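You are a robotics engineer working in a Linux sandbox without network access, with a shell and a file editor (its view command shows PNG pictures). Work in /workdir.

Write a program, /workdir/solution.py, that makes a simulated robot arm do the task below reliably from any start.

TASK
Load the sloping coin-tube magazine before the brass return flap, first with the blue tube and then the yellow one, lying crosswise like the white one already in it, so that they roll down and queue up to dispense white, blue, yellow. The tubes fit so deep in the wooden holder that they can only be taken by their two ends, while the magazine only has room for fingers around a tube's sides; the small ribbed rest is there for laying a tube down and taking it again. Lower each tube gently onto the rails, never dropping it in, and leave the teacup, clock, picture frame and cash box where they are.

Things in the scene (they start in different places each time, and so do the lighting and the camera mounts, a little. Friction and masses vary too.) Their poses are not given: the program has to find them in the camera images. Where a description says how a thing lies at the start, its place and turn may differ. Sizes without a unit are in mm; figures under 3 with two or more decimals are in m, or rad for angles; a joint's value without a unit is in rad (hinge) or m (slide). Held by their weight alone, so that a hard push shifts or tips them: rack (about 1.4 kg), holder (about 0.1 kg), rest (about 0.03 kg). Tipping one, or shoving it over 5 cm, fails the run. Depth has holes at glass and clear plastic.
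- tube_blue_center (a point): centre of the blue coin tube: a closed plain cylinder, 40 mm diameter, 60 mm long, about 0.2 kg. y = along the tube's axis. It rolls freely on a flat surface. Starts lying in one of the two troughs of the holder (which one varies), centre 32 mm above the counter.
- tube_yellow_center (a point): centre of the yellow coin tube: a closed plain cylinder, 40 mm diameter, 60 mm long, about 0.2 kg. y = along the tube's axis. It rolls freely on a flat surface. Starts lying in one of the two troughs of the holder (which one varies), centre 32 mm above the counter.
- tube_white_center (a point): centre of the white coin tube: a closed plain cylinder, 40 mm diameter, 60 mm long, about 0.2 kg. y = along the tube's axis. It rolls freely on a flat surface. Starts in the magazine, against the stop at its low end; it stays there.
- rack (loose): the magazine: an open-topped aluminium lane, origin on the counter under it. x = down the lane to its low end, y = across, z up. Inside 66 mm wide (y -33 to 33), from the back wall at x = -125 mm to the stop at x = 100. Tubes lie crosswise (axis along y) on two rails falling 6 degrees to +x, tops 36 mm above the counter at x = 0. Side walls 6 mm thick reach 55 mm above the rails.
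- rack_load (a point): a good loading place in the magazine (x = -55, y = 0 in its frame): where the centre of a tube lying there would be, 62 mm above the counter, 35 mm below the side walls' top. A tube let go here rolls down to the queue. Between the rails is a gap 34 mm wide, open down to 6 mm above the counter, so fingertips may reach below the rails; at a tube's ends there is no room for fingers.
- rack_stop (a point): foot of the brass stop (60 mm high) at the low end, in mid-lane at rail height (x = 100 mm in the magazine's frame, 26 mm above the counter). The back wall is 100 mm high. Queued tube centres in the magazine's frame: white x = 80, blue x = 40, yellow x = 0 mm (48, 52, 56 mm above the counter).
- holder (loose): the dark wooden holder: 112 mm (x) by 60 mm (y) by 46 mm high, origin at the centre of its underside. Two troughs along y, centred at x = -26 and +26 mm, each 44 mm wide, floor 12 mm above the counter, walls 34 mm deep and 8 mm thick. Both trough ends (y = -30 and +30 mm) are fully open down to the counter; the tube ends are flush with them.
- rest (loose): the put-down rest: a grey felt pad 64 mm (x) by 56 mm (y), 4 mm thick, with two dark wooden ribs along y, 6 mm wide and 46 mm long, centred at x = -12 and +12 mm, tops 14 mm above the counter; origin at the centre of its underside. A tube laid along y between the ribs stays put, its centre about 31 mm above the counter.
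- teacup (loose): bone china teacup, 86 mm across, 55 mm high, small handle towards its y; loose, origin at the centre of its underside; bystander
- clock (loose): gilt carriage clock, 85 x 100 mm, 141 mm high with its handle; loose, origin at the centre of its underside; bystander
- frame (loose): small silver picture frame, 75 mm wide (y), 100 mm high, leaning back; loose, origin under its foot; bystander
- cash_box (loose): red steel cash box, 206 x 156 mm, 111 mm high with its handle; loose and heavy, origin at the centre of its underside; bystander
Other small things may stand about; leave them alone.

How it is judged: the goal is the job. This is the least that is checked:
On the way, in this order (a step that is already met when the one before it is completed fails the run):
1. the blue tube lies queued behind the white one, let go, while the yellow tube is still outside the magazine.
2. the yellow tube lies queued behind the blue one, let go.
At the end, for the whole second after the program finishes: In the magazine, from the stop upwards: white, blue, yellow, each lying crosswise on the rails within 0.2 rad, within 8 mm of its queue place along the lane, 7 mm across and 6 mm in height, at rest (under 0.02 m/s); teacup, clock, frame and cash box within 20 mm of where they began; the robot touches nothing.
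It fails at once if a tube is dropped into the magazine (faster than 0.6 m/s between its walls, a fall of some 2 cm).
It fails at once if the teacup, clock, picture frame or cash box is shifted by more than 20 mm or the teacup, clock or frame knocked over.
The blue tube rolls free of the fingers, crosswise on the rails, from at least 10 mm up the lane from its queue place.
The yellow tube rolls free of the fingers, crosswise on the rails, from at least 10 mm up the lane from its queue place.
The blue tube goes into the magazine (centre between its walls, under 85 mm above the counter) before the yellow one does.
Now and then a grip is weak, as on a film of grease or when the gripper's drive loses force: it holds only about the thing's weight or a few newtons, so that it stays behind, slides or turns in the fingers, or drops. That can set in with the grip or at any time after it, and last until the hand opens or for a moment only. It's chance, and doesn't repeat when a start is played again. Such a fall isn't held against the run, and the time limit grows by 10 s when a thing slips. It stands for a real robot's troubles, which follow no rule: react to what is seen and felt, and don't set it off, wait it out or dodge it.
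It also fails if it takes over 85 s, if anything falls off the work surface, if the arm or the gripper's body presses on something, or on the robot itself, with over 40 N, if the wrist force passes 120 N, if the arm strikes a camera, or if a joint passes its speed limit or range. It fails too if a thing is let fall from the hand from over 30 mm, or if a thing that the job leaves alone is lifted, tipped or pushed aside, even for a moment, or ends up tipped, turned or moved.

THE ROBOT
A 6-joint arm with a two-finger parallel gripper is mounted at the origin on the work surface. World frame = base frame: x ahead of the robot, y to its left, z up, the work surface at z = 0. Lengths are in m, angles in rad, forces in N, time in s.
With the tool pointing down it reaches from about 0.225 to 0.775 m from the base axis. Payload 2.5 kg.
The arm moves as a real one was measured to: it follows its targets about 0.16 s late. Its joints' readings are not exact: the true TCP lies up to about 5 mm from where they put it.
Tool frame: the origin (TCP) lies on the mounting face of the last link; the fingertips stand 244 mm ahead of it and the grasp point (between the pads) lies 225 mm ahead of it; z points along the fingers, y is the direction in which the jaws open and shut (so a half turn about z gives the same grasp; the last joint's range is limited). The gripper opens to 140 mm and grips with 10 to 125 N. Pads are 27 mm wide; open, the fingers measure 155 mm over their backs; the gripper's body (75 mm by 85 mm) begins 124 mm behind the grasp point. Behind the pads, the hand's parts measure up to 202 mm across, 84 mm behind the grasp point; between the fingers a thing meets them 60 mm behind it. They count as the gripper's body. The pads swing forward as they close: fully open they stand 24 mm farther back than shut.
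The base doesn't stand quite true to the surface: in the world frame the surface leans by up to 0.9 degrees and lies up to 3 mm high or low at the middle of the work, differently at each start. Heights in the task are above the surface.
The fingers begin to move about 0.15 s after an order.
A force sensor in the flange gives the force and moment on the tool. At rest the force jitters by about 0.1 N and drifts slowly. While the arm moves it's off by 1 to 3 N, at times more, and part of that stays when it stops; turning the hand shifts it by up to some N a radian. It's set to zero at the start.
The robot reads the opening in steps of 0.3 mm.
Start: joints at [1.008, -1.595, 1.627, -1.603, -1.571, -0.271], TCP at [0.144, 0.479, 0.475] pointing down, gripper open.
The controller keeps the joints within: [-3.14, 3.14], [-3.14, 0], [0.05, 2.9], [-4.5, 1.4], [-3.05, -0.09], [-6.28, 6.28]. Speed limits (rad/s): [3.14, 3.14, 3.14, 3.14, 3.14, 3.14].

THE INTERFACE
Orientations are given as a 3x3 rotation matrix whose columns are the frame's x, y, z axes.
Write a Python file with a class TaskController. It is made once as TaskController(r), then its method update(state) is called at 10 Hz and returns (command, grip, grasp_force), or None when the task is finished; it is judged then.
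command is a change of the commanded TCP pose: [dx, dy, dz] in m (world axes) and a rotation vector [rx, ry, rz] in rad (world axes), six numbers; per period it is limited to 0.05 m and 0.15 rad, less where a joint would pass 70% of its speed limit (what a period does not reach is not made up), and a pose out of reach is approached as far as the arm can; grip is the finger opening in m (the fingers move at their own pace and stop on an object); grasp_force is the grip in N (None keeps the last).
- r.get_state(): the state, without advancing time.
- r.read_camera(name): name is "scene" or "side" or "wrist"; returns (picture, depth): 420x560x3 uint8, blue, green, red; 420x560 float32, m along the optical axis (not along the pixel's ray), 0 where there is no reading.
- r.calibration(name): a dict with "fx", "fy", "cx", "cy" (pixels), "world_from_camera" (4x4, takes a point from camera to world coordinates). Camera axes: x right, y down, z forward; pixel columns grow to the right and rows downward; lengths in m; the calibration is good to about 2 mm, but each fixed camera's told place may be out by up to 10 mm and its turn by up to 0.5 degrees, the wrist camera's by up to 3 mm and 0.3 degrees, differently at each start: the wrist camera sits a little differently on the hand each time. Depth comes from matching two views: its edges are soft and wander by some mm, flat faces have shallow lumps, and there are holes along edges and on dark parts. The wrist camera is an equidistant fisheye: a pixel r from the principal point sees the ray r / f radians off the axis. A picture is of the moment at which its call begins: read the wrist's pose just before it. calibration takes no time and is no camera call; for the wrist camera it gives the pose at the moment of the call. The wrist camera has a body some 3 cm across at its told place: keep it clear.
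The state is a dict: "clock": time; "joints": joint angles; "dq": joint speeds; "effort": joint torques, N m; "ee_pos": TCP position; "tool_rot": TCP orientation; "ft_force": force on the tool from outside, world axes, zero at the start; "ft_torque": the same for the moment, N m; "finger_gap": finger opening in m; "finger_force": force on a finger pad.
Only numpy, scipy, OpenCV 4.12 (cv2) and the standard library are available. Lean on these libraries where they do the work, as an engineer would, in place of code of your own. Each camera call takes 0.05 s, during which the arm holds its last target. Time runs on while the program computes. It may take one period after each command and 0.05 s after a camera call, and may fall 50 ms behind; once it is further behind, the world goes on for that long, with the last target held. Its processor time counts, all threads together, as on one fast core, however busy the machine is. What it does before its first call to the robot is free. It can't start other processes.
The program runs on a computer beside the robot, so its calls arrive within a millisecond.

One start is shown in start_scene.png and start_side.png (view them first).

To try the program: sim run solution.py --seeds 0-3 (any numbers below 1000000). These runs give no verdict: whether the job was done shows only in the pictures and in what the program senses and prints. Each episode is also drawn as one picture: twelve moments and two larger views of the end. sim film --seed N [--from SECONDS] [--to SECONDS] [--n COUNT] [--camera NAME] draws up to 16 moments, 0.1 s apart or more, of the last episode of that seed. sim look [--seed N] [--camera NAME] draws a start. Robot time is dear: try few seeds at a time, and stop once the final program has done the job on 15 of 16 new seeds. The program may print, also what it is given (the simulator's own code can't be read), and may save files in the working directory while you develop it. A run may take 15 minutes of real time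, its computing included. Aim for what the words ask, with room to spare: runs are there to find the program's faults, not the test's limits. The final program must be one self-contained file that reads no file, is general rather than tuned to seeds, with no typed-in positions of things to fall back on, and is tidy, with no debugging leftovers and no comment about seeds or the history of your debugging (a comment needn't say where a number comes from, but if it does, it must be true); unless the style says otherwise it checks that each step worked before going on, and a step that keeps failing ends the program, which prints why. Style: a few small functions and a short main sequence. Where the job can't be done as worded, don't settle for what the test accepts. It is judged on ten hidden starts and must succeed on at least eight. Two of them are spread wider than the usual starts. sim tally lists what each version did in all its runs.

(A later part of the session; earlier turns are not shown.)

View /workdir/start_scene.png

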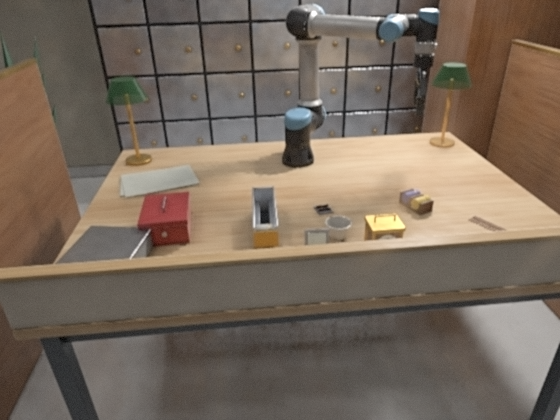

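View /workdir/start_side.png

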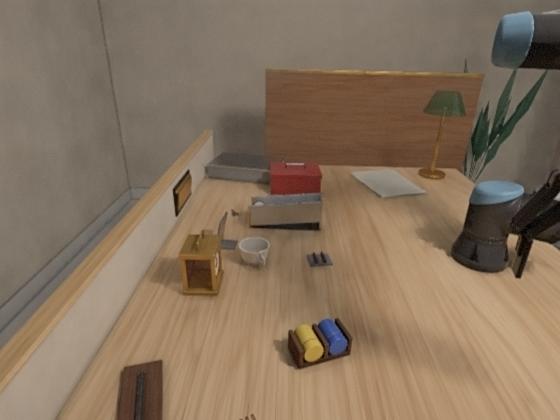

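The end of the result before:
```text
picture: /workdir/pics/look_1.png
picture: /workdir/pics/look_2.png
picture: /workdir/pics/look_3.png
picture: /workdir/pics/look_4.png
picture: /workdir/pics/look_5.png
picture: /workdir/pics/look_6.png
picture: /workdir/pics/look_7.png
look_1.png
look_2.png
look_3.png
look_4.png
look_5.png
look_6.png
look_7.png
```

```bash
cd /workdir; python3 -c "
import cv2,numpy as np
ims=[cv2.imread(f'pics/look_{i}.png') for i in range(1,8)]
print([i.shape for i in ims])
cv2.imwrite('m.png',np.vstack([np.hstack(ims[0:3]),np.hstack(ims[3:6])]))"
```

View /workdir/m.png

View /workdir/pics/look_7.png

```text
[(420, 560, 3), (420, 560, 3), (420, 560, 3), (420, 560, 3), (420, 560, 3), (420, 560, 3), (420, 560, 3)]
```

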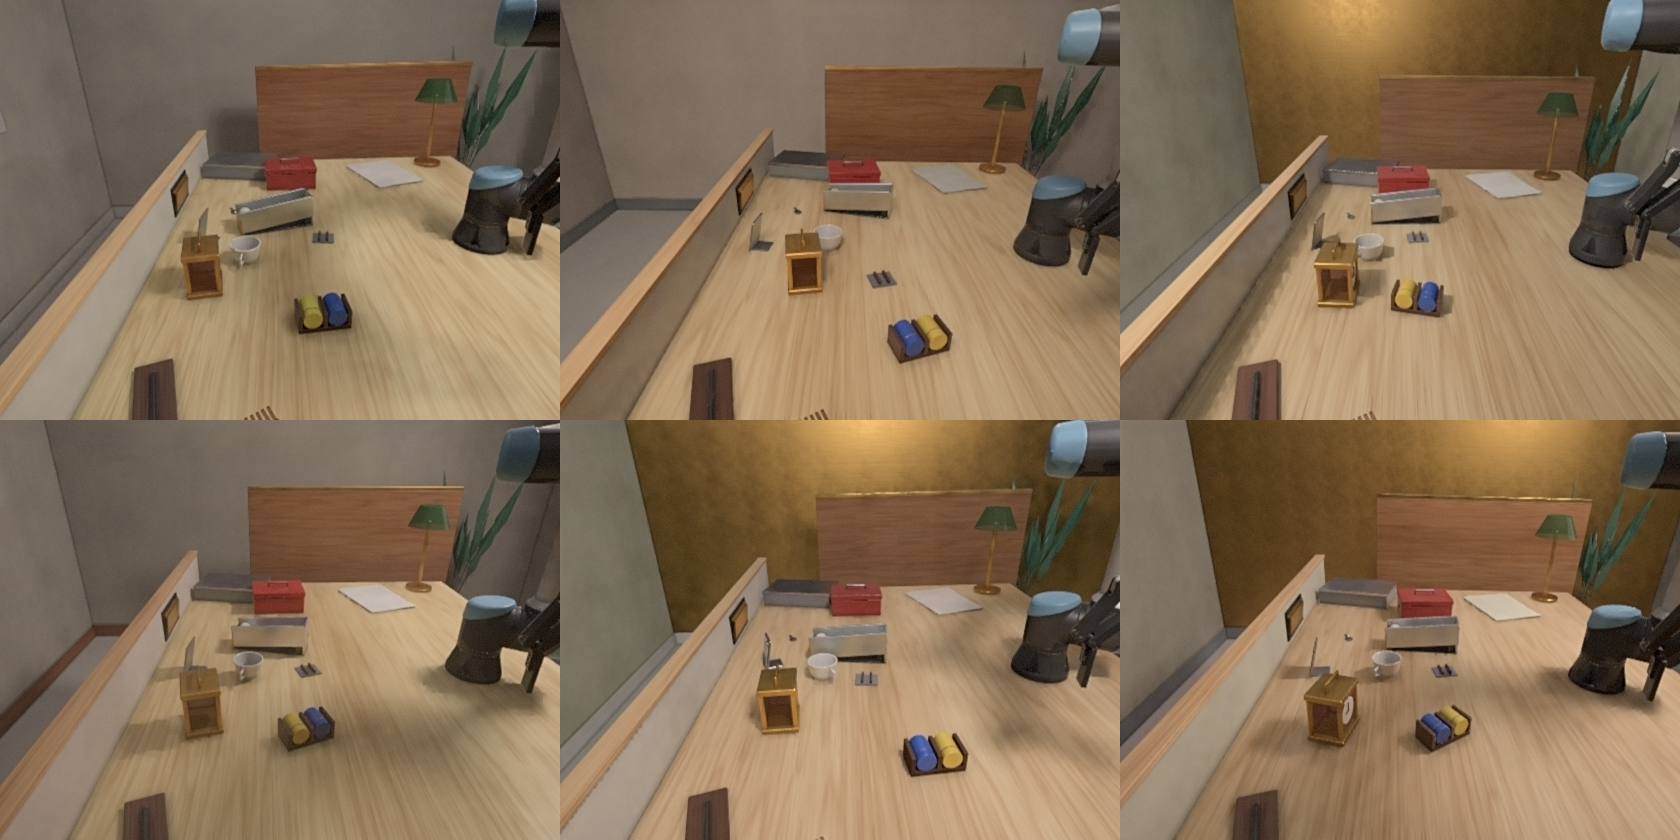

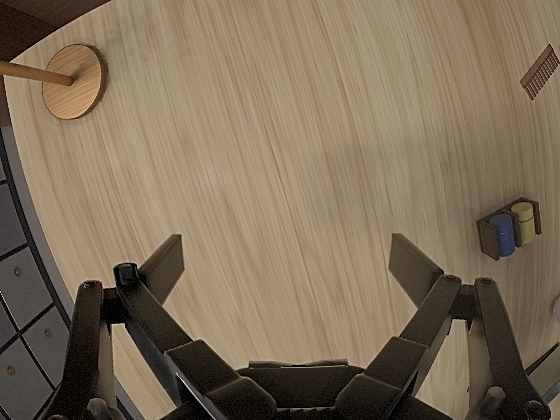

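```bash
cd /workdir; mkdir -p data; cat > probe0.py <<'E'
import numpy as np, pickle, time
np.set_printoptions(precision=4,suppress=True)
class TaskController:
    def __init__(s,r): s.r=r
    def update(s,st):
        print(st)
        d={}
        for n in ('scene','side','wrist'):
            c=s.r.calibration(n); im,dp=s.r.read_camera(n); d[n]=(c,im,dp); print(n,c)
        d['st']=st
        pickle.dump(d,open('/workdir/data/p0.pkl','wb'))
        T=np.eye(4);T[:3,:3]=st['tool_rot'];T[:3,3]=st['ee_pos']
        print(np.linalg.inv(T)@d['wrist'][0]['world_from_camera'])
        return None
E
sim run probe0.py --seeds 1; ls data
```

```text
seed 1: ran (1.45 s)
  peaks (forces smoothed over 0.04 s; joint_speed as a share of its limit): {'wrist_N': 0.02, 'joint_speed': 0.0}
  printed:
    {'clock': 0.0, 'joints': array([ 1.0077, -1.5945,  1.6272, -1.6035, -1.5708, -0.2713]), 'dq': array([-0.0003,  0.0003, -0.0019,  0.0008,  0.0003,  0.001 ]), 'effort': array([ -0.3424, -22.153 , -23.7374,  -2.6789,  -0.005 ,   0.0118]), 'ee_pos': array([0.1438, 0.4789, 0.4751]), 'tool_rot': array([[ 0.2877,  0.9577,  0.    ],
           [ 0.9577, -0.2877,  0.    ],
           [ 0.    ,  0.    , -1.    ]]), 'ft_force': array([0., 0., 0.]), 'ft_torque': array([0.0117, 0.0078, 0.0044]), 'finger_force': 0.0, 'finger_gap': 0.139908}
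    scene {'fx': 432.05910818148976, 'fy': 432.05910818148976, 'cx': 284.34752599068275, 'cy': 208.0222850257413, 'world_from_camera': array([[ 0.1141,  0.4666, -0.8771,  1.8229],
           [ 0.9934, -0.0464,  0.1045, -0.2509],
           [ 0.0081, -0.8833, -0.4688,  0.7216],
           [ 0.    ,  0.    ,  0.    ,  1.    ]])}
    side {'fx': 369.07322460305954, 'fy': 369.07322460305954, 'cx': 282.3206458019267, 'cy': 210.0624753170897, 'world_from_camera': array([[-0.9998,  0.0145, -0.0163,  0.5946],
           [ 0.0209,  0.4203, -0.9071,  0.9347],
           [-0.0063, -0.9073, -0.4205,  0.5499],
           [ 0.    ,  0.    ,  0.    ,  1.    ]])}
    wrist {'fx': 325.19226210127806, 'fy': 325.19226210127806, 'cx': 277.49472539883834, 'cy': 207.050949271329, 'world_from_camera': array([[ 0.9577, -0.2801, -0.0654,  0.1595],
           [-0.2876, -0.9319, -0.2212,  0.5536],
           [ 0.001 ,  0.2306, -0.973 ,  0.4548],
           [ 0.    ,  0.    ,  0.    ,  1.    ]])}
    [[ 0.0001 -0.973  -0.2306  0.0761]
     [ 1.     -0.0002  0.001  -0.0065]
     [-0.001  -0.2306  0.973   0.0203]
     [ 0.      0.      0.      1.    ]]
1 run
p0.pkl
```

```bash
cd /workdir; cat > viz.py <<'E'
import numpy as np, cv2, pickle
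def cloud(c,dp,fish):
    v,u=np.mgrid[:420,:560]
    x=(u-c['cx'])/c['fx'];y=(v-c['cy'])/c['fy']
    if fish:
        r=np.hypot(x,y)+1e-9;k=np.tan(np.minimum(r,1.5))/r;x=x*k;y=y*k
    P=np.dstack([x*dp,y*dp,dp]);T=c['world_from_camera']
    return P@T[:3,:3].T+T[:3,3]
def hm(P,dp,lo=-0.01,hi=0.12):
    h=cv2.applyColorMap((np.clip((P[...,2]-lo)/(hi-lo),0,1)*255).astype(np.uint8),cv2.COLORMAP_TURBO);h[dp==0]=0
    return h
def top(P,dp,im,x0=0.2,x1=0.95,y0=-0.5,y1=0.6,res=0.002,hi=0.12):
    m=(dp>0)&(P[...,2]<0.2);p=P[m];c=im[m];o=np.argsort(p[:,2]);p=p[o];c=c[o]
    W=int((x1-x0)/res);H=int((y1-y0)/res)
    i=((y1-p[:,1])/res).astype(int);j=((p[:,0]-x0)/res).astype(int);k=(i>=0)&(i<H)&(j>=0)&(j<W)
    A=np.zeros((H,W,3),np.uint8);B=A.copy();A[i[k],j[k]]=c[k]
    B[i[k],j[k]]=cv2.applyColorMap((np.clip((p[k,2]+.01)/(hi+.01),0,1)*255).astype(np.uint8)[:,None],cv2.COLORMAP_TURBO)[:,0]
    return np.hstack([A,B])
E
python3 -c "
from viz import *
d=pickle.load(open('data/p0.pkl','rb'));rows=[];tops=[]
for n in ('scene','side','wrist'):
    c,im,dp=d[n];P=cloud(c,dp,n=='wrist');rows.append(np.vstack([im,hm(P,dp)]));tops.append(top(P,dp,im))
cv2.imwrite('m.png',np.hstack(rows));cv2.imwrite('t.png',np.hstack(tops[:2]))"
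```

View /workdir/m.png

View /workdir/t.png

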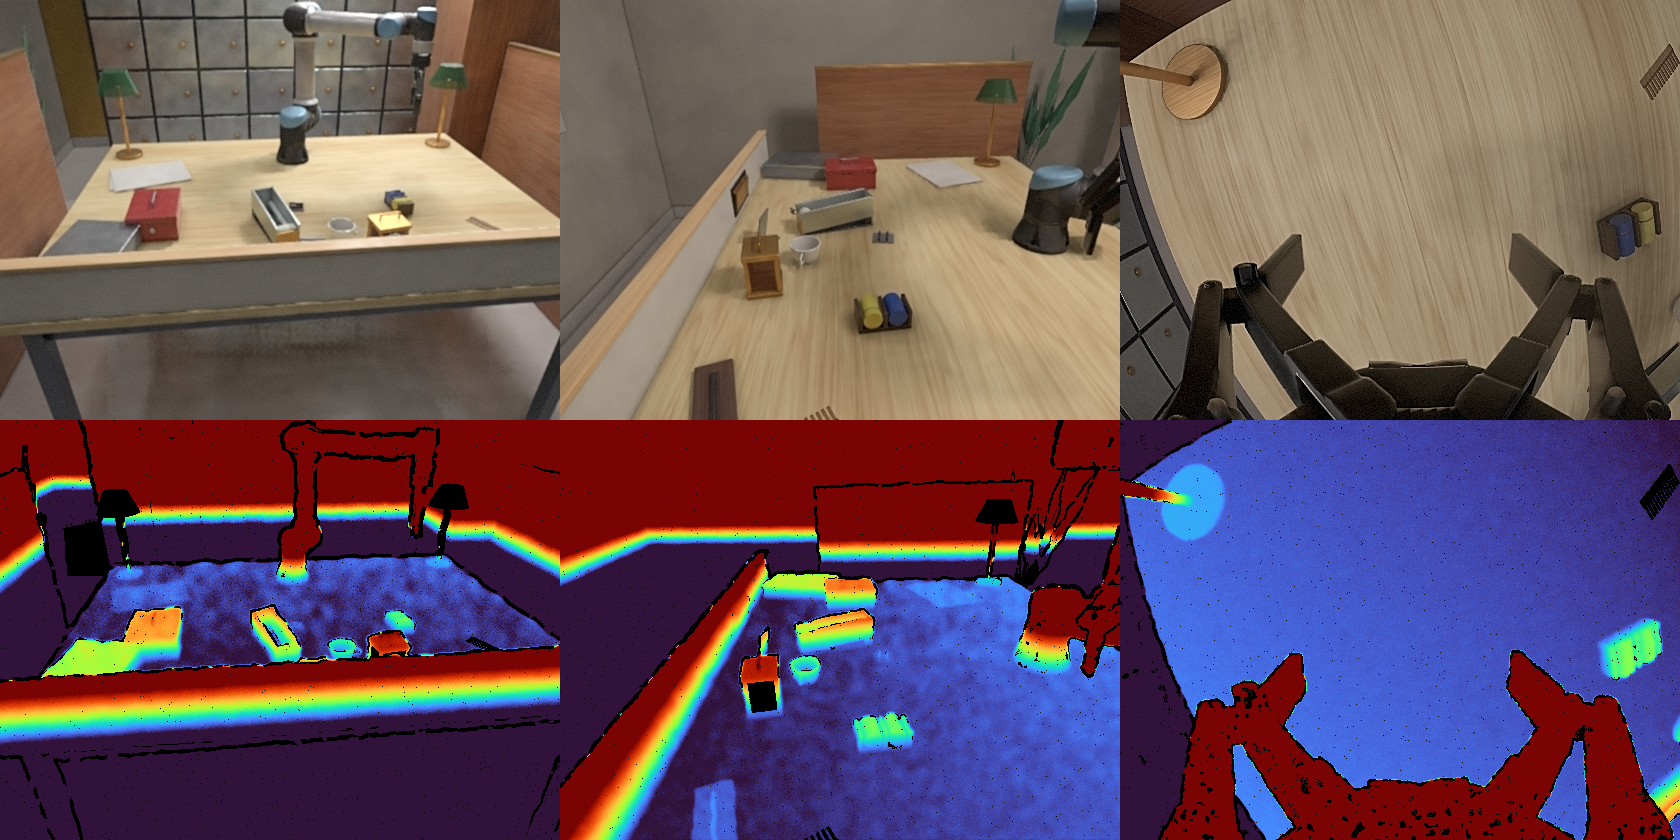

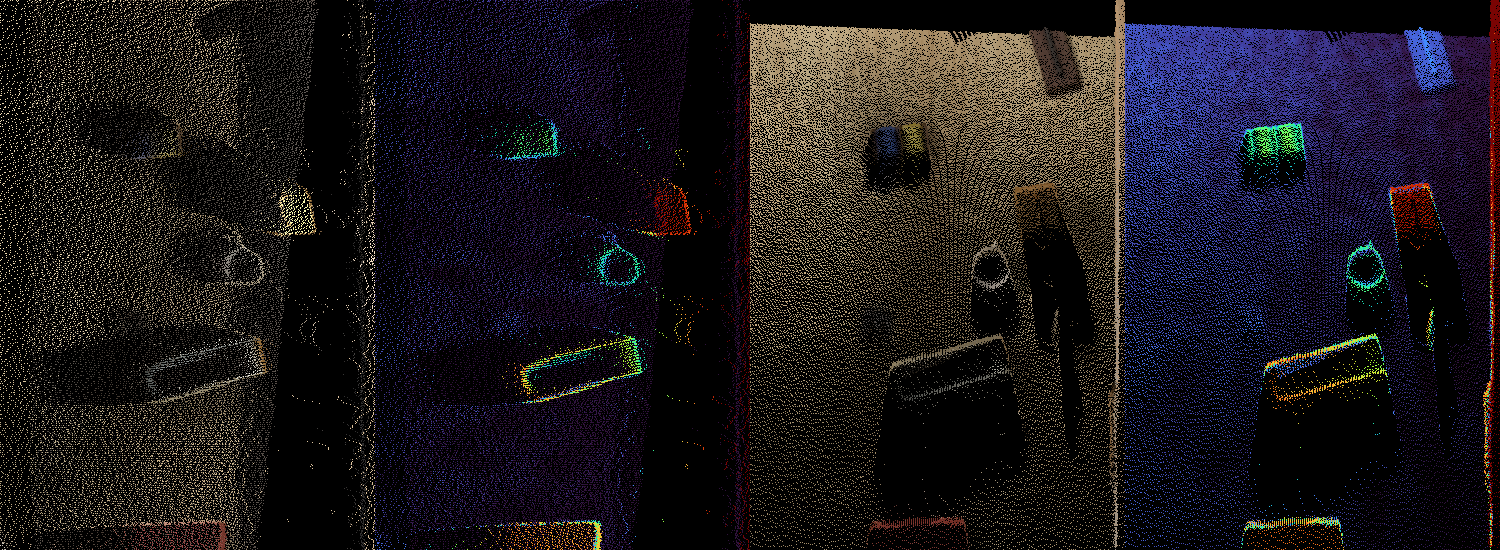

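```bash
cd /workdir; cat > probe1.py <<'E'
import numpy as np, pickle
from scipy.spatial.transform import Rotation as Rot
np.set_printoptions(precision=4,suppress=True,linewidth=200)
def down(y): return np.array([[np.cos(y),np.sin(y),0],[np.sin(y),-np.cos(y),0],[0,0,-1.]])
class TaskController:
    def __init__(s,r):
        s.r=r;s.g=s.main();s.grip=.14;s.fr=[];s.log=[];s.p=None
    def update(s,st):
        s.st=st
        if s.p is None: s.p=st['ee_pos'].copy();s.R=st['tool_rot'].copy()
        s.log.append((st,s.p.copy(),s.grip))
        c=next(s.g,None)
        if c is None:
            pickle.dump((s.fr,s.log),open('/workdir/data/p1.pkl','wb'));return None
        return c,s.grip,30
    def move(s,p,yaw,T):
        p0=s.p.copy();R0=s.R.copy();w=Rot.from_matrix(down(yaw)@R0.T).as_rotvec();n=int(T*10);a0=0
        for i in range(1,n+1):
            t=i/n;a=t*t*(3-2*t);d=(np.array(p)-p0)*(a-a0);s.p+=d
            yield np.r_[d,w*(a-a0)];a0=a
        s.R=down(yaw)
        for i in range(6): yield np.zeros(6)
        print(s.st['clock'],s.st['ee_pos']-s.p,s.st['ft_force'],s.st['joints'])
    def snap(s,tag):
        st=s.r.get_state();c=s.r.calibration('wrist');im,dp=s.r.read_camera('wrist');s.fr.append((tag,st,c,im,dp))
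    def main(s):
        yield from s.move([.47,.08,.56],0,2.2);s.snap('survey')
        s.grip=.085
        yield from s.move([.49,.31,.36],0.1,1.5);s.snap('holder')
        s.grip=.06
        yield from s.move([.42,-.03,.36],0,1.5);s.snap('rest')
        s.grip=.04
        yield from s.move([.555,-.155,.39],1.85,2);s.snap('rack')
        s.grip=0
        for i in range(10): yield np.zeros(6)
        s.snap('shut')
E
sim run probe1.py --seeds 1; python3 -c "
from viz import *
fr,log=pickle.load(open('data/p1.pkl','rb'));rows=[]
for tag,st,c,im,dp in fr:
    P=cloud(c,dp,1);rows.append(np.hstack([im,hm(P,dp)]))
cv2.imwrite('m.png',np.vstack([np.hstack(rows[:2]),np.hstack(rows[2:4])]))
for st,p,g in log[:45]: print(round(st['clock'],2),(st['ee_pos']-p).round(4),st['ft_force'].round(1),g,round(st['finger_gap'],4))
"
```

View /workdir/m.png

```text
seed 1: ran (12.2 s, 0.05 s of it while the program computed)
  peaks (forces smoothed over 0.04 s; joint_speed as a share of its limit): {'wrist_N': 1.01, 'joint_speed': 0.46}
  printed:
    2.8 [-0.  0.  0.] [-9.0127  1.0712 -0.4658] [-0.1163 -1.6359  1.4489 -1.3838 -1.5708 -0.1163]
    5.0 [-0. -0.  0.] [-8.1837 -0.5709  0.3631] [ 0.3309 -1.3565  1.663  -1.8774 -1.5708  0.2309]
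    7.15 [-0.  0.  0.] [-8.0093  0.7267  0.2785] [-0.3951 -1.7446  2.0601 -1.8863 -1.5708 -0.3951]
    9.8 [-0.  0.  0.] [2.1694 4.0083 0.3348] [-0.507  -1.3837  1.617  -1.8041 -1.5708 -2.357 ]
seed 1 drawn, picture: /workdir/pics/film_2_1.png
1 run
0.0 [0. 0. 0.] [0. 0. 0.] 0.14 0.1399
0.1 [-0.0018  0.0022 -0.0005] [0.  0.3 0.1] 0.14 0.1399
0.2 [-0.0059  0.0073 -0.0016] [-0.3  0.7 -0.4] 0.14 0.1399
0.3 [-0.0107  0.0132 -0.0029] [-0.7  1.4  0.1] 0.14 0.1399
0.4 [-0.0152  0.0188 -0.004 ] [-0.4  0.7  1.1] 0.14 0.1399
0.5 [-0.0192  0.024  -0.005 ] [-1.2  1.8  0.9] 0.14 0.1399
0.6 [-0.0227  0.0285 -0.006 ] [-1.   0.8 -0.5] 0.14 0.1399
0.7 [-0.0256  0.0324 -0.0067] [-1.3 -0.2 -2. ] 0.14 0.1399
0.8 [-0.028   0.0355 -0.0074] [-2.4 -1.1 -0. ] 0.14 0.1399
0.9 [-0.0298  0.0381 -0.0078] [-2.4  0.3  0.1] 0.14 0.1399
1.0 [-0.0311  0.0399 -0.0082] [-3.1 -1.4  1.7] 0.14 0.1399
1.1 [-0.0319  0.0411 -0.0085] [-5.1 -0.8 -0.5] 0.14 0.1399
1.2 [-0.0322  0.0416 -0.0086] [-4.1 -0.8 -0.7] 0.14 0.1399
1.3 [-0.0321  0.0414 -0.0086] [-5.4 -0.9  2.4] 0.14 0.1399
1.4 [-0.0313  0.0405 -0.0084] [-4.  -0.7 -0.6] 0.14 0.1399
1.5 [-0.0301  0.0389 -0.008 ] [-5.8 -1.1 -0.6] 0.14 0.1399
1.6 [-0.0283  0.0365 -0.0075] [-7.3  1.2 -1.7] 0.14 0.1399
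1.7 [-0.026   0.0334 -0.0068] [-7.9 -1.6 -0.6] 0.14 0.1399
1.8 [-0.0231  0.0296 -0.0061] [-8.4  0.6  1.4] 0.14 0.1399
1.9 [-0.0196  0.0251 -0.0051] [-6.6 -0.3  1.2] 0.14 0.1399
2.0 [-0.0156  0.0199 -0.0041] [-7.6 -0.2 -0.2] 0.14 0.1399
2.1 [-0.011   0.014  -0.0029] [-7.9  0.1 -0.1] 0.14 0.1399
2.2 [-0.0059  0.0074 -0.0016] [-7.2  0.2 -1.2] 0.14 0.1399
2.3 [-0.0021  0.0026 -0.0006] [-7.7  0.8  0. ] 0.14 0.1399
2.4 [-0.0006  0.0007 -0.0002] [-8.6  0.6  0.2] 0.14 0.1399
2.5 [-0.0002  0.0002 -0.0001] [-8.8  1.  -0.3] 0.14 0.1399
2.6 [-0.      0.0001 -0.    ] [-9.   0.9 -0.7] 0.14 0.1399
2.7 [-0.  0.  0.] [-9.1  1.2 -0.3] 0.14 0.1399
2.8 [-0.  0.  0.] [-9.   1.1 -0.5] 0.14 0.1399
3.0 [-0.0002 -0.0026  0.0023] [-9.6  0.6 -0. ] 0.085 0.1399
3.1 [-0.0007 -0.0087  0.0076] [-9.2  0.   0. ] 0.085 0.1302
3.2 [-0.0012 -0.0155  0.0135] [-7.5 -0.5 -0.2] 0.085 0.1051
3.3 [-0.0016 -0.0216  0.0188] [-9.2 -0.5  0.2] 0.085 0.0854
3.4 [-0.0019 -0.0266  0.0231] [-8.3 -1.3  1.1] 0.085 0.0849
3.5 [-0.002  -0.0304  0.0264] [-8.8  0.1 -0.8] 0.085 0.0849
3.6 [-0.0021 -0.033   0.0287] [-8.2 -0.8 -1.6] 0.085 0.0849
3.7 [-0.0021 -0.0343  0.0298] [-8.6 -0.8 -1.5] 0.085 0.0849
3.8 [-0.002  -0.0344  0.0299] [-7.  -0.   0.1] 0.085 0.0849
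3.9 [-0.0019 -0.0333  0.0289] [-9.6  0.1 -0.5] 0.085 0.0849
4.0 [-0.0018 -0.0308  0.0268] [-8.6  0.7 -1.4] 0.085 0.0849
4.1 [-0.0016 -0.0272  0.0237] [-8.6  0.4 -0.7] 0.085 0.0849
4.2 [-0.0014 -0.0223  0.0194] [-8.4 -0.8 -0.3] 0.085 0.0849
4.3 [-0.001  -0.0161  0.014 ] [-7.3  0.6 -0.5] 0.085 0.0849
4.4 [-0.0006 -0.0088  0.0075] [-8.2  0.5  0.5] 0.085 0.0849
4.5 [-0.0002 -0.0031  0.0026] [-7.5  0.2  0.5] 0.085 0.0849
```

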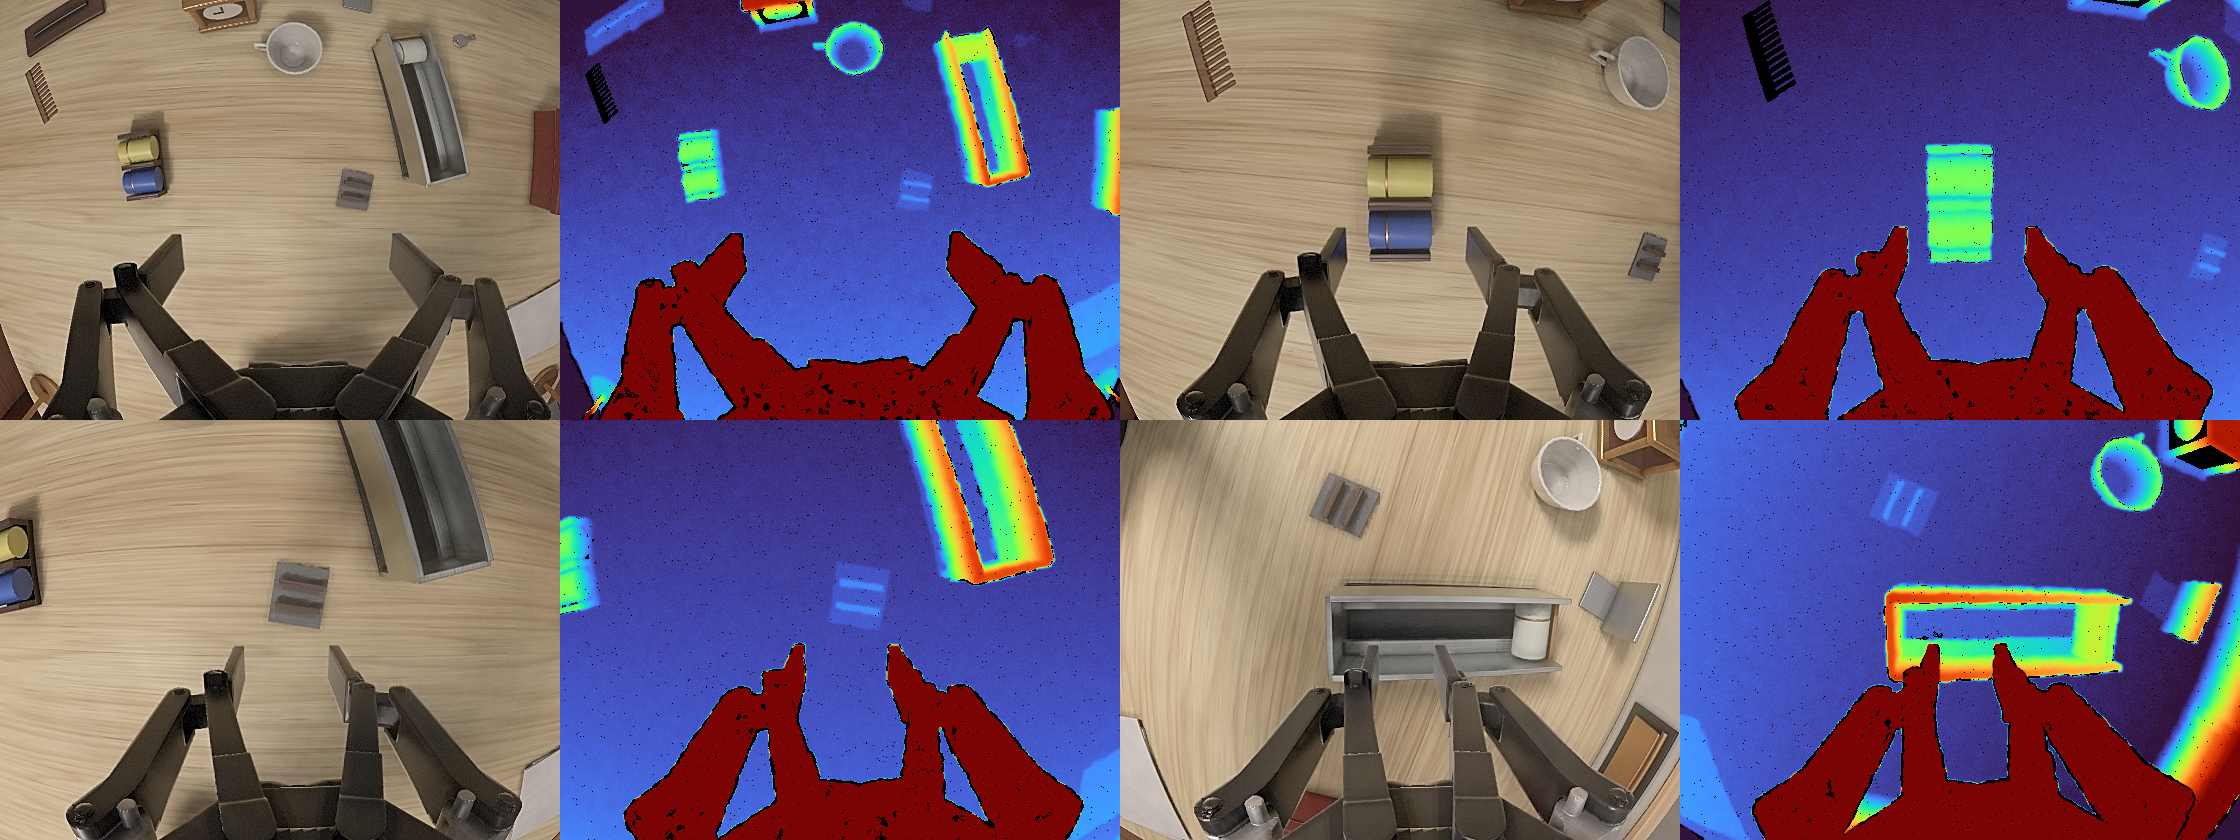

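```bash
cd /workdir; cat > an1.py <<'E'
from viz import *
np.set_printoptions(precision=4,suppress=True,linewidth=200)
fr,log=pickle.load(open('data/p1.pkl','rb'))
def plane(P,dp):
    p=P[dp>0][::7];p=p[abs(p[:,2])<.02];A=np.c_[p[:,:2]-[.5,0],np.ones(len(p))];k=np.ones(len(p),bool)
    for t in (.008,.004,.002,.002): c=np.linalg.lstsq(A[k],p[k,2],rcond=None)[0];e=p[:,2]-A@c;k=abs(e)<t
    return c,e[k].std()
def scat(a,b,col,xr,yr,s=5):
    I=np.full((int((yr[1]-yr[0])*s),int((xr[1]-xr[0])*s),3),255,np.uint8)
    for x in range(int(xr[0]),int(xr[1]),10): I[:,int((x-xr[0])*s)]=220
    for y in range(int(yr[0]),int(yr[1]),10): I[int((yr[1]-y)*s)-1]=220
    for x,y,c in zip(a*1000,b*1000,col): cv2.circle(I,(int((x-xr[0])*s),int((yr[1]-y)*s)),1,tuple(int(v) for v in c),-1)
    return I
if __name__=='__main__':
  out=[]
  for tag,st,c,im,dp in fr:
    P=cloud(c,dp,1);pl,sd=plane(P,dp);print(tag,pl,sd)
    T=(P-st['ee_pos'])@st['tool_rot'];m=(dp>0)&(T[...,2]<.26)&(T[...,2]>.17)&(abs(T[...,0])<.03)
    g=st['finger_gap']
    out.append(scat(T[m][:,1],-T[m][:,2],im[m],(-90,90),(-260,-170),4))
  tag,st,c,im,dp=fr[3];P=cloud(c,dp,1);pl,_=plane(P,dp);P[...,2]-=(P[...,:2]-[.5,0])@pl[:2]+pl[2]
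  a=.275;x=(P[...,0]-.61)*np.cos(a)+(P[...,1]+.14)*np.sin(a);y=-(P[...,0]-.61)*np.sin(a)+(P[...,1]+.14)*np.cos(a);z=P[...,2]
  m=(dp>0)&(abs(y)<.06)&(x>-.01)&(x<.04)&(z<.12)
  A=scat(y[m],z[m],im[m],(-60,60),(-10,110),6)
  m=(dp>0)&(abs(y)<.06)&(abs(x)<.15)&(z<.12)
  B=scat(x[m],z[m],im[m],(-150,150),(-10,110),6)
  cv2.imwrite('m.png',np.vstack([np.hstack([A,B]),cv2.resize(np.hstack(out[:4]),(2520,315))]))
  cv2.imwrite('t.png',np.vstack([cv2.resize(fr[3][3][140:290,190:470],None,fx=5,fy=5,interpolation=cv2.INTER_CUBIC),np.hstack([cv2.resize(fr[1][3][130:270,210:350],None,fx=5,fy=5,interpolation=cv2.INTER_CUBIC),cv2.resize(fr[2][3][110:250,230:370],None,fx=5,fy=5,interpolation=cv2.INTER_CUBIC)])]))
E
python3 an1.py
```

View /workdir/m.png

View /workdir/t.png

```text
survey [-0.0224 -0.0013 -0.002 ] 0.0008897637590221757
holder [-0.0213 -0.0049 -0.0008] 0.0007421266483472207
rest [-0.0225  0.001  -0.0023] 0.0007356574403458582
rack [-0.0199 -0.     -0.0014] 0.0007761254195392954
shut [-0.0199 -0.0002 -0.0014] 0.0007742004441914778
```

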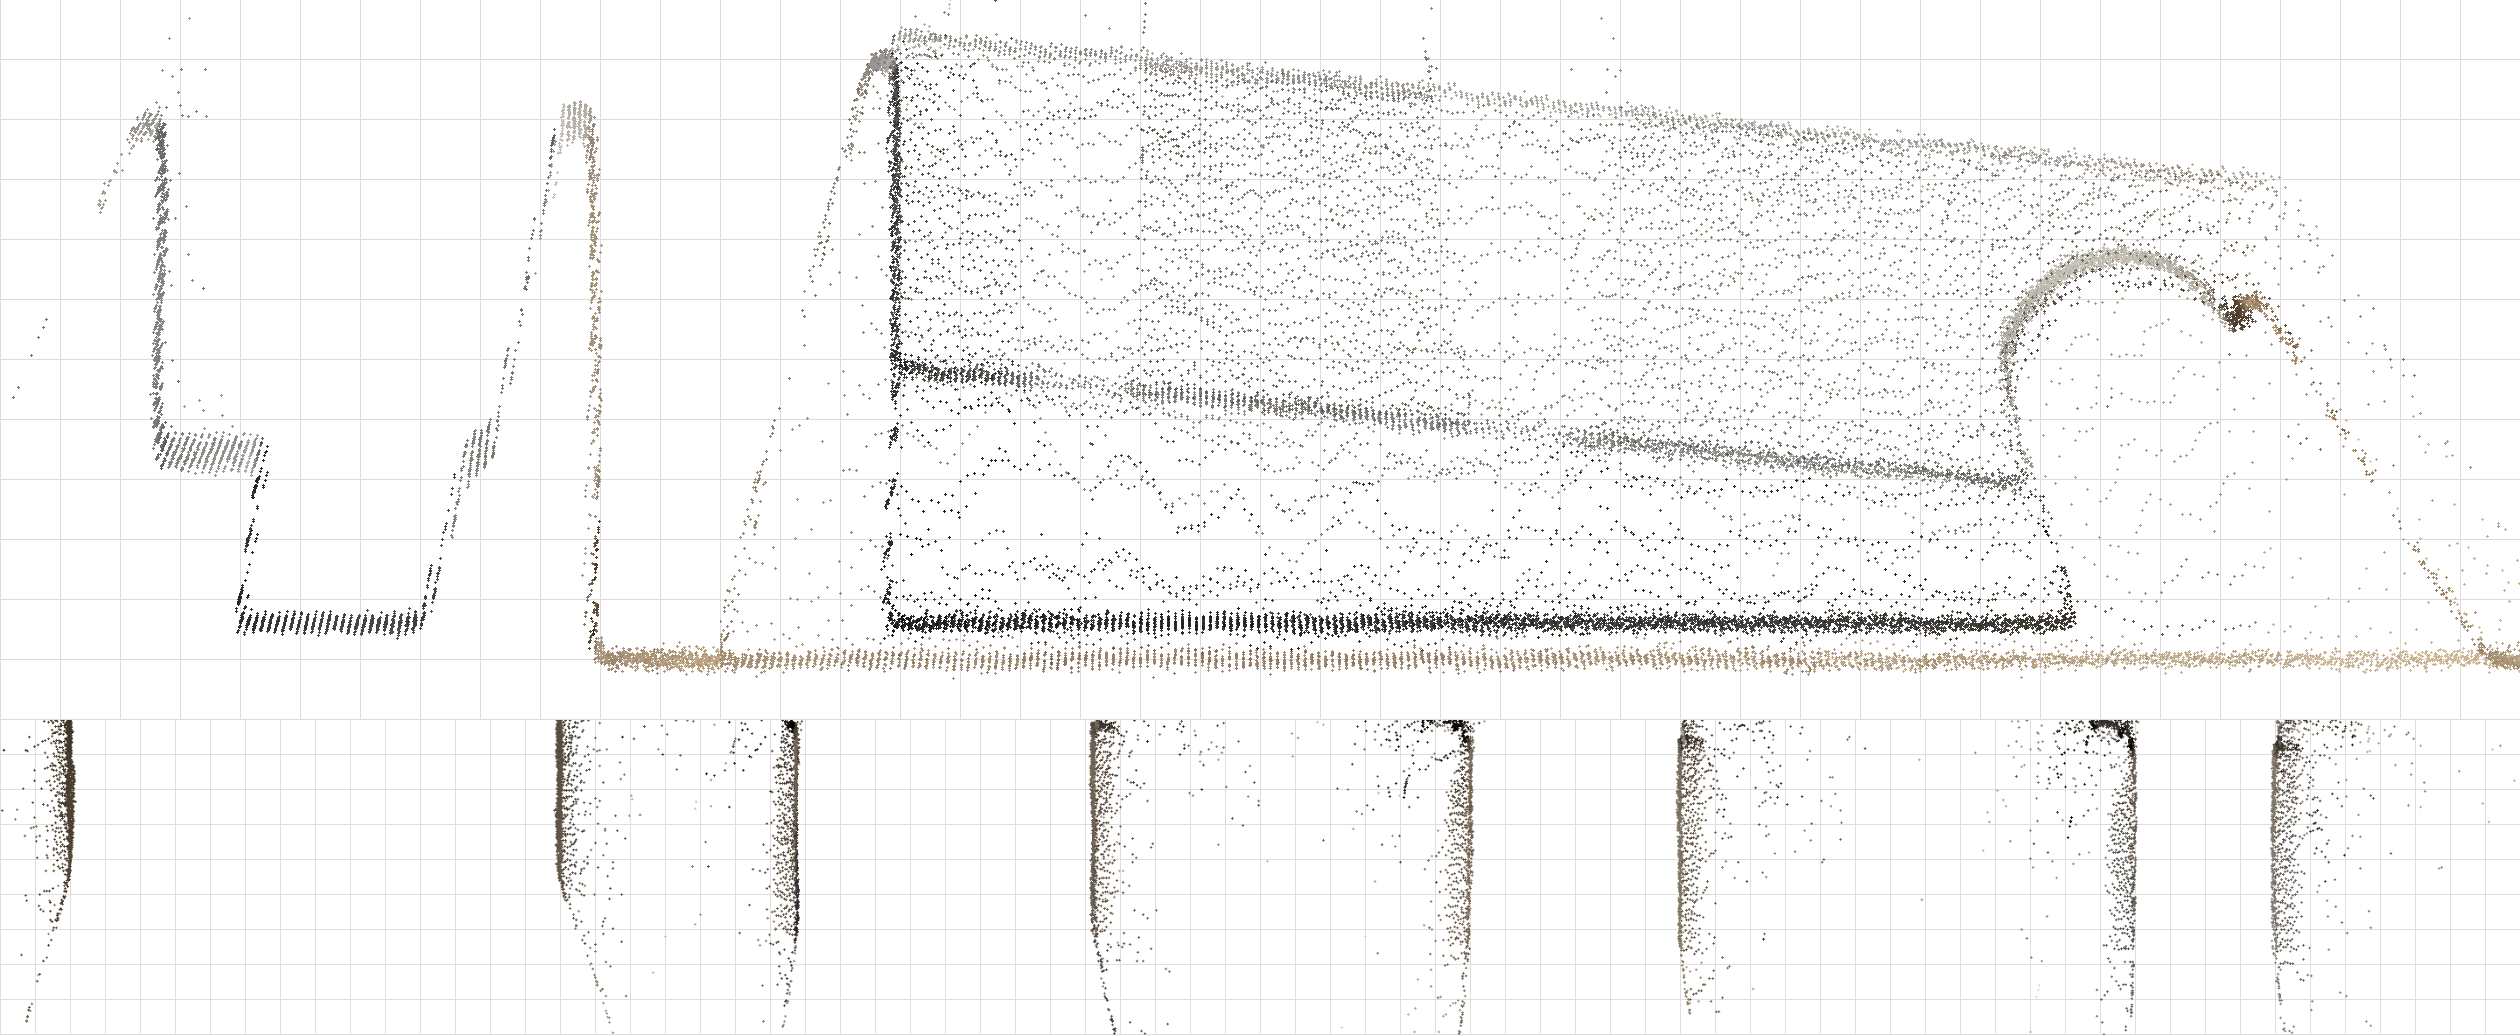

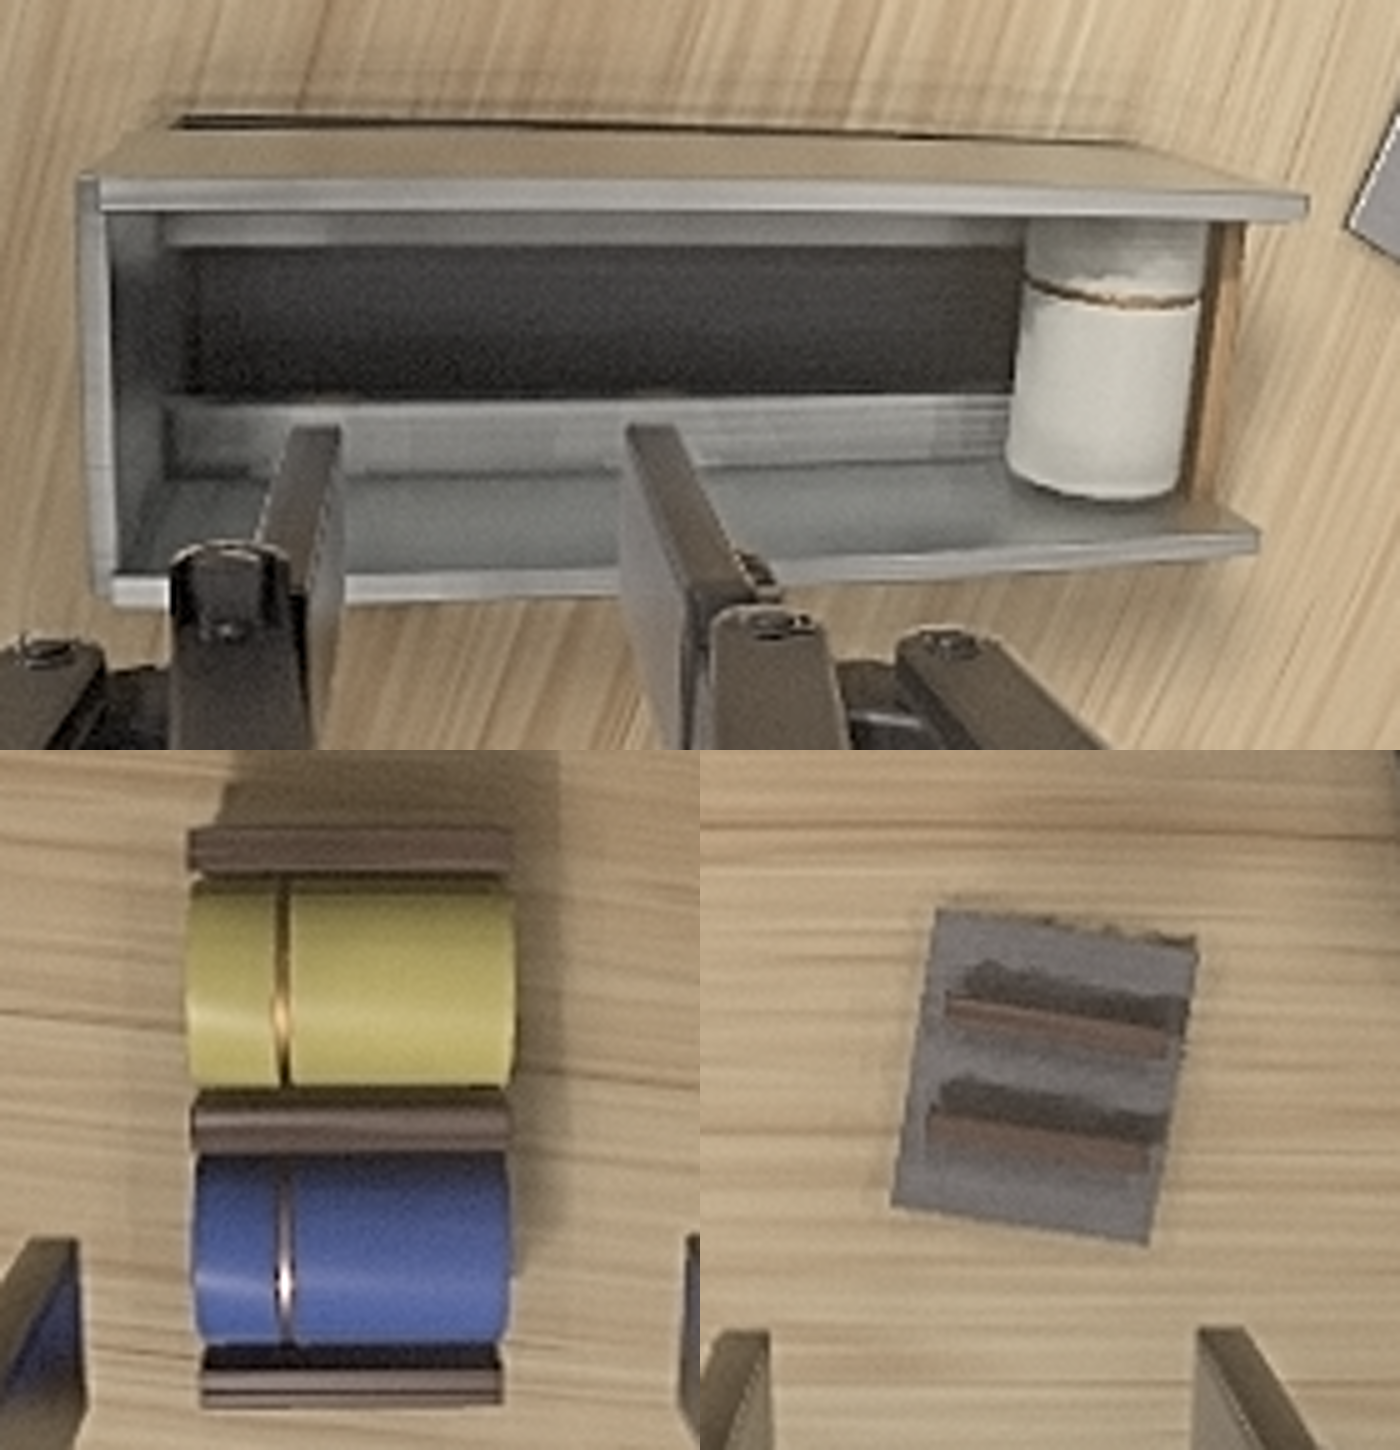

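```bash
cd /workdir; for s in 2 3 4 5 6 7 8 9; do sim look --seed $s --camera wrist; done >/dev/null; cat > an2.py <<'E'
from an1 import *
out=[]
for tag,st,c,im,dp in fr[:4]:
    P=cloud(c,dp,1);T=(P-st['ee_pos'])@st['tool_rot'];g=cv2.morphologyEx(dp,cv2.MORPH_GRADIENT,np.ones((3,3)))
    m=(dp>0)&(T[...,2]<.25)&(g<.005)&(abs(T[...,0])<.06)
    out.append(np.vstack([scat(T[m][:,1],-T[m][:,2],im[m],(-110,110),(-250,-80),2.5),scat(T[m][:,0],-T[m][:,2],im[m],(-110,110),(-250,-80),2.5)]))
cv2.imwrite('m.png',np.hstack(out))
ims=[cv2.imread(f'pics/look_{i}.png')[100:330,420:560] for i in range(7,16)]
cv2.imwrite('t.png',cv2.resize(np.hstack(ims),None,fx=1.5,fy=1.5))
for im in ims+[fr[1][3]]:
    h=cv2.cvtColor(cv2.GaussianBlur(im,(3,3),0),cv2.COLOR_BGR2HSV).reshape(-1,3)
    y=h[(h[:,0]>21)&(h[:,0]<40)&(h[:,1]>110)];b=h[(h[:,0]>100)&(h[:,0]<130)&(h[:,1]>90)]
    print('wood',np.percentile(h,[50,90],axis=0).T.ravel(),'yel',len(y),np.percentile(y,[10,50,90],axis=0).T.ravel() if len(y) else'','blue',len(b),np.percentile(b,[10,50,90],axis=0).T.ravel() if len(b) else '')
E
python3 an2.py
```

View /workdir/m.png

View /workdir/t.png

```text
wood [ 17.  18.  82.  96. 120. 143.] yel 202 [ 22.   23.   24.  111.  113.  128.7  91.1 106.  117. ] blue 107 [115.  116.  116.   91.   94.   97.   73.6  77.   80.4]
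wood [ 16.  18.  78. 100. 163. 174.] yel 32 [ 22.  22.  30. 118. 121. 128.   2. 165. 169.] blue 537 [113.  114.  117.  102.  125.  136.4  52.  113.  126. ]
wood [ 16.  16.  77.  90. 156. 168.] yel 6 [ 26.5  30.   30.  120.5 191.5 255.    1.    1.5   5.5] blue 310 [113.  114.  116.1  99.  116.  128.   54.  110.  119. ]
wood [ 17.  18.  82.  97. 130. 149.] yel 0  blue 297 [113. 114. 115.  96. 112. 122.  64.  86.  98.]
wood [ 15.  16.  82.  98. 148. 157.] yel 10 [ 30.   30.   30.  128.  128.  255.    1.    2.    2.1] blue 638 [113. 113. 116. 100. 129. 142.  77. 112. 128.]
wood [ 15.  15.  86. 104. 131. 157.] yel 13 [ 22.   22.   22.  114.  115.  122.8 115.  129.  139.4] blue 444 [113. 114. 116. 101. 124. 137.  68.  96. 111.]
wood [ 15.  15.  76.  96. 151. 167.] yel 170 [ 22.   23.   23.  111.  118.5 130.   86.9 118.  144.1] blue 459 [113.  114.  117.   98.  126.  153.2  34.8 100.  137. ]
wood [ 16.  17.  78.  94. 147. 157.] yel 120 [ 22.   23.   24.  111.  113.  130.  105.8 140.5 159. ] blue 329 [113. 114. 115.  95. 110. 122.  78. 115. 128.]
wood [ 17.  18.  81.  92. 145. 156.] yel 0  blue 333 [114.  115.  116.   93.  101.  103.   88.2 104.  109. ]
wood [ 17.  18.  76.  92. 163. 185.] yel 738 [ 22.  24.  24. 112. 115. 126.  86. 128. 155.] blue 1419 [113. 114. 115.  96. 107. 115. 108. 142. 160.]
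```

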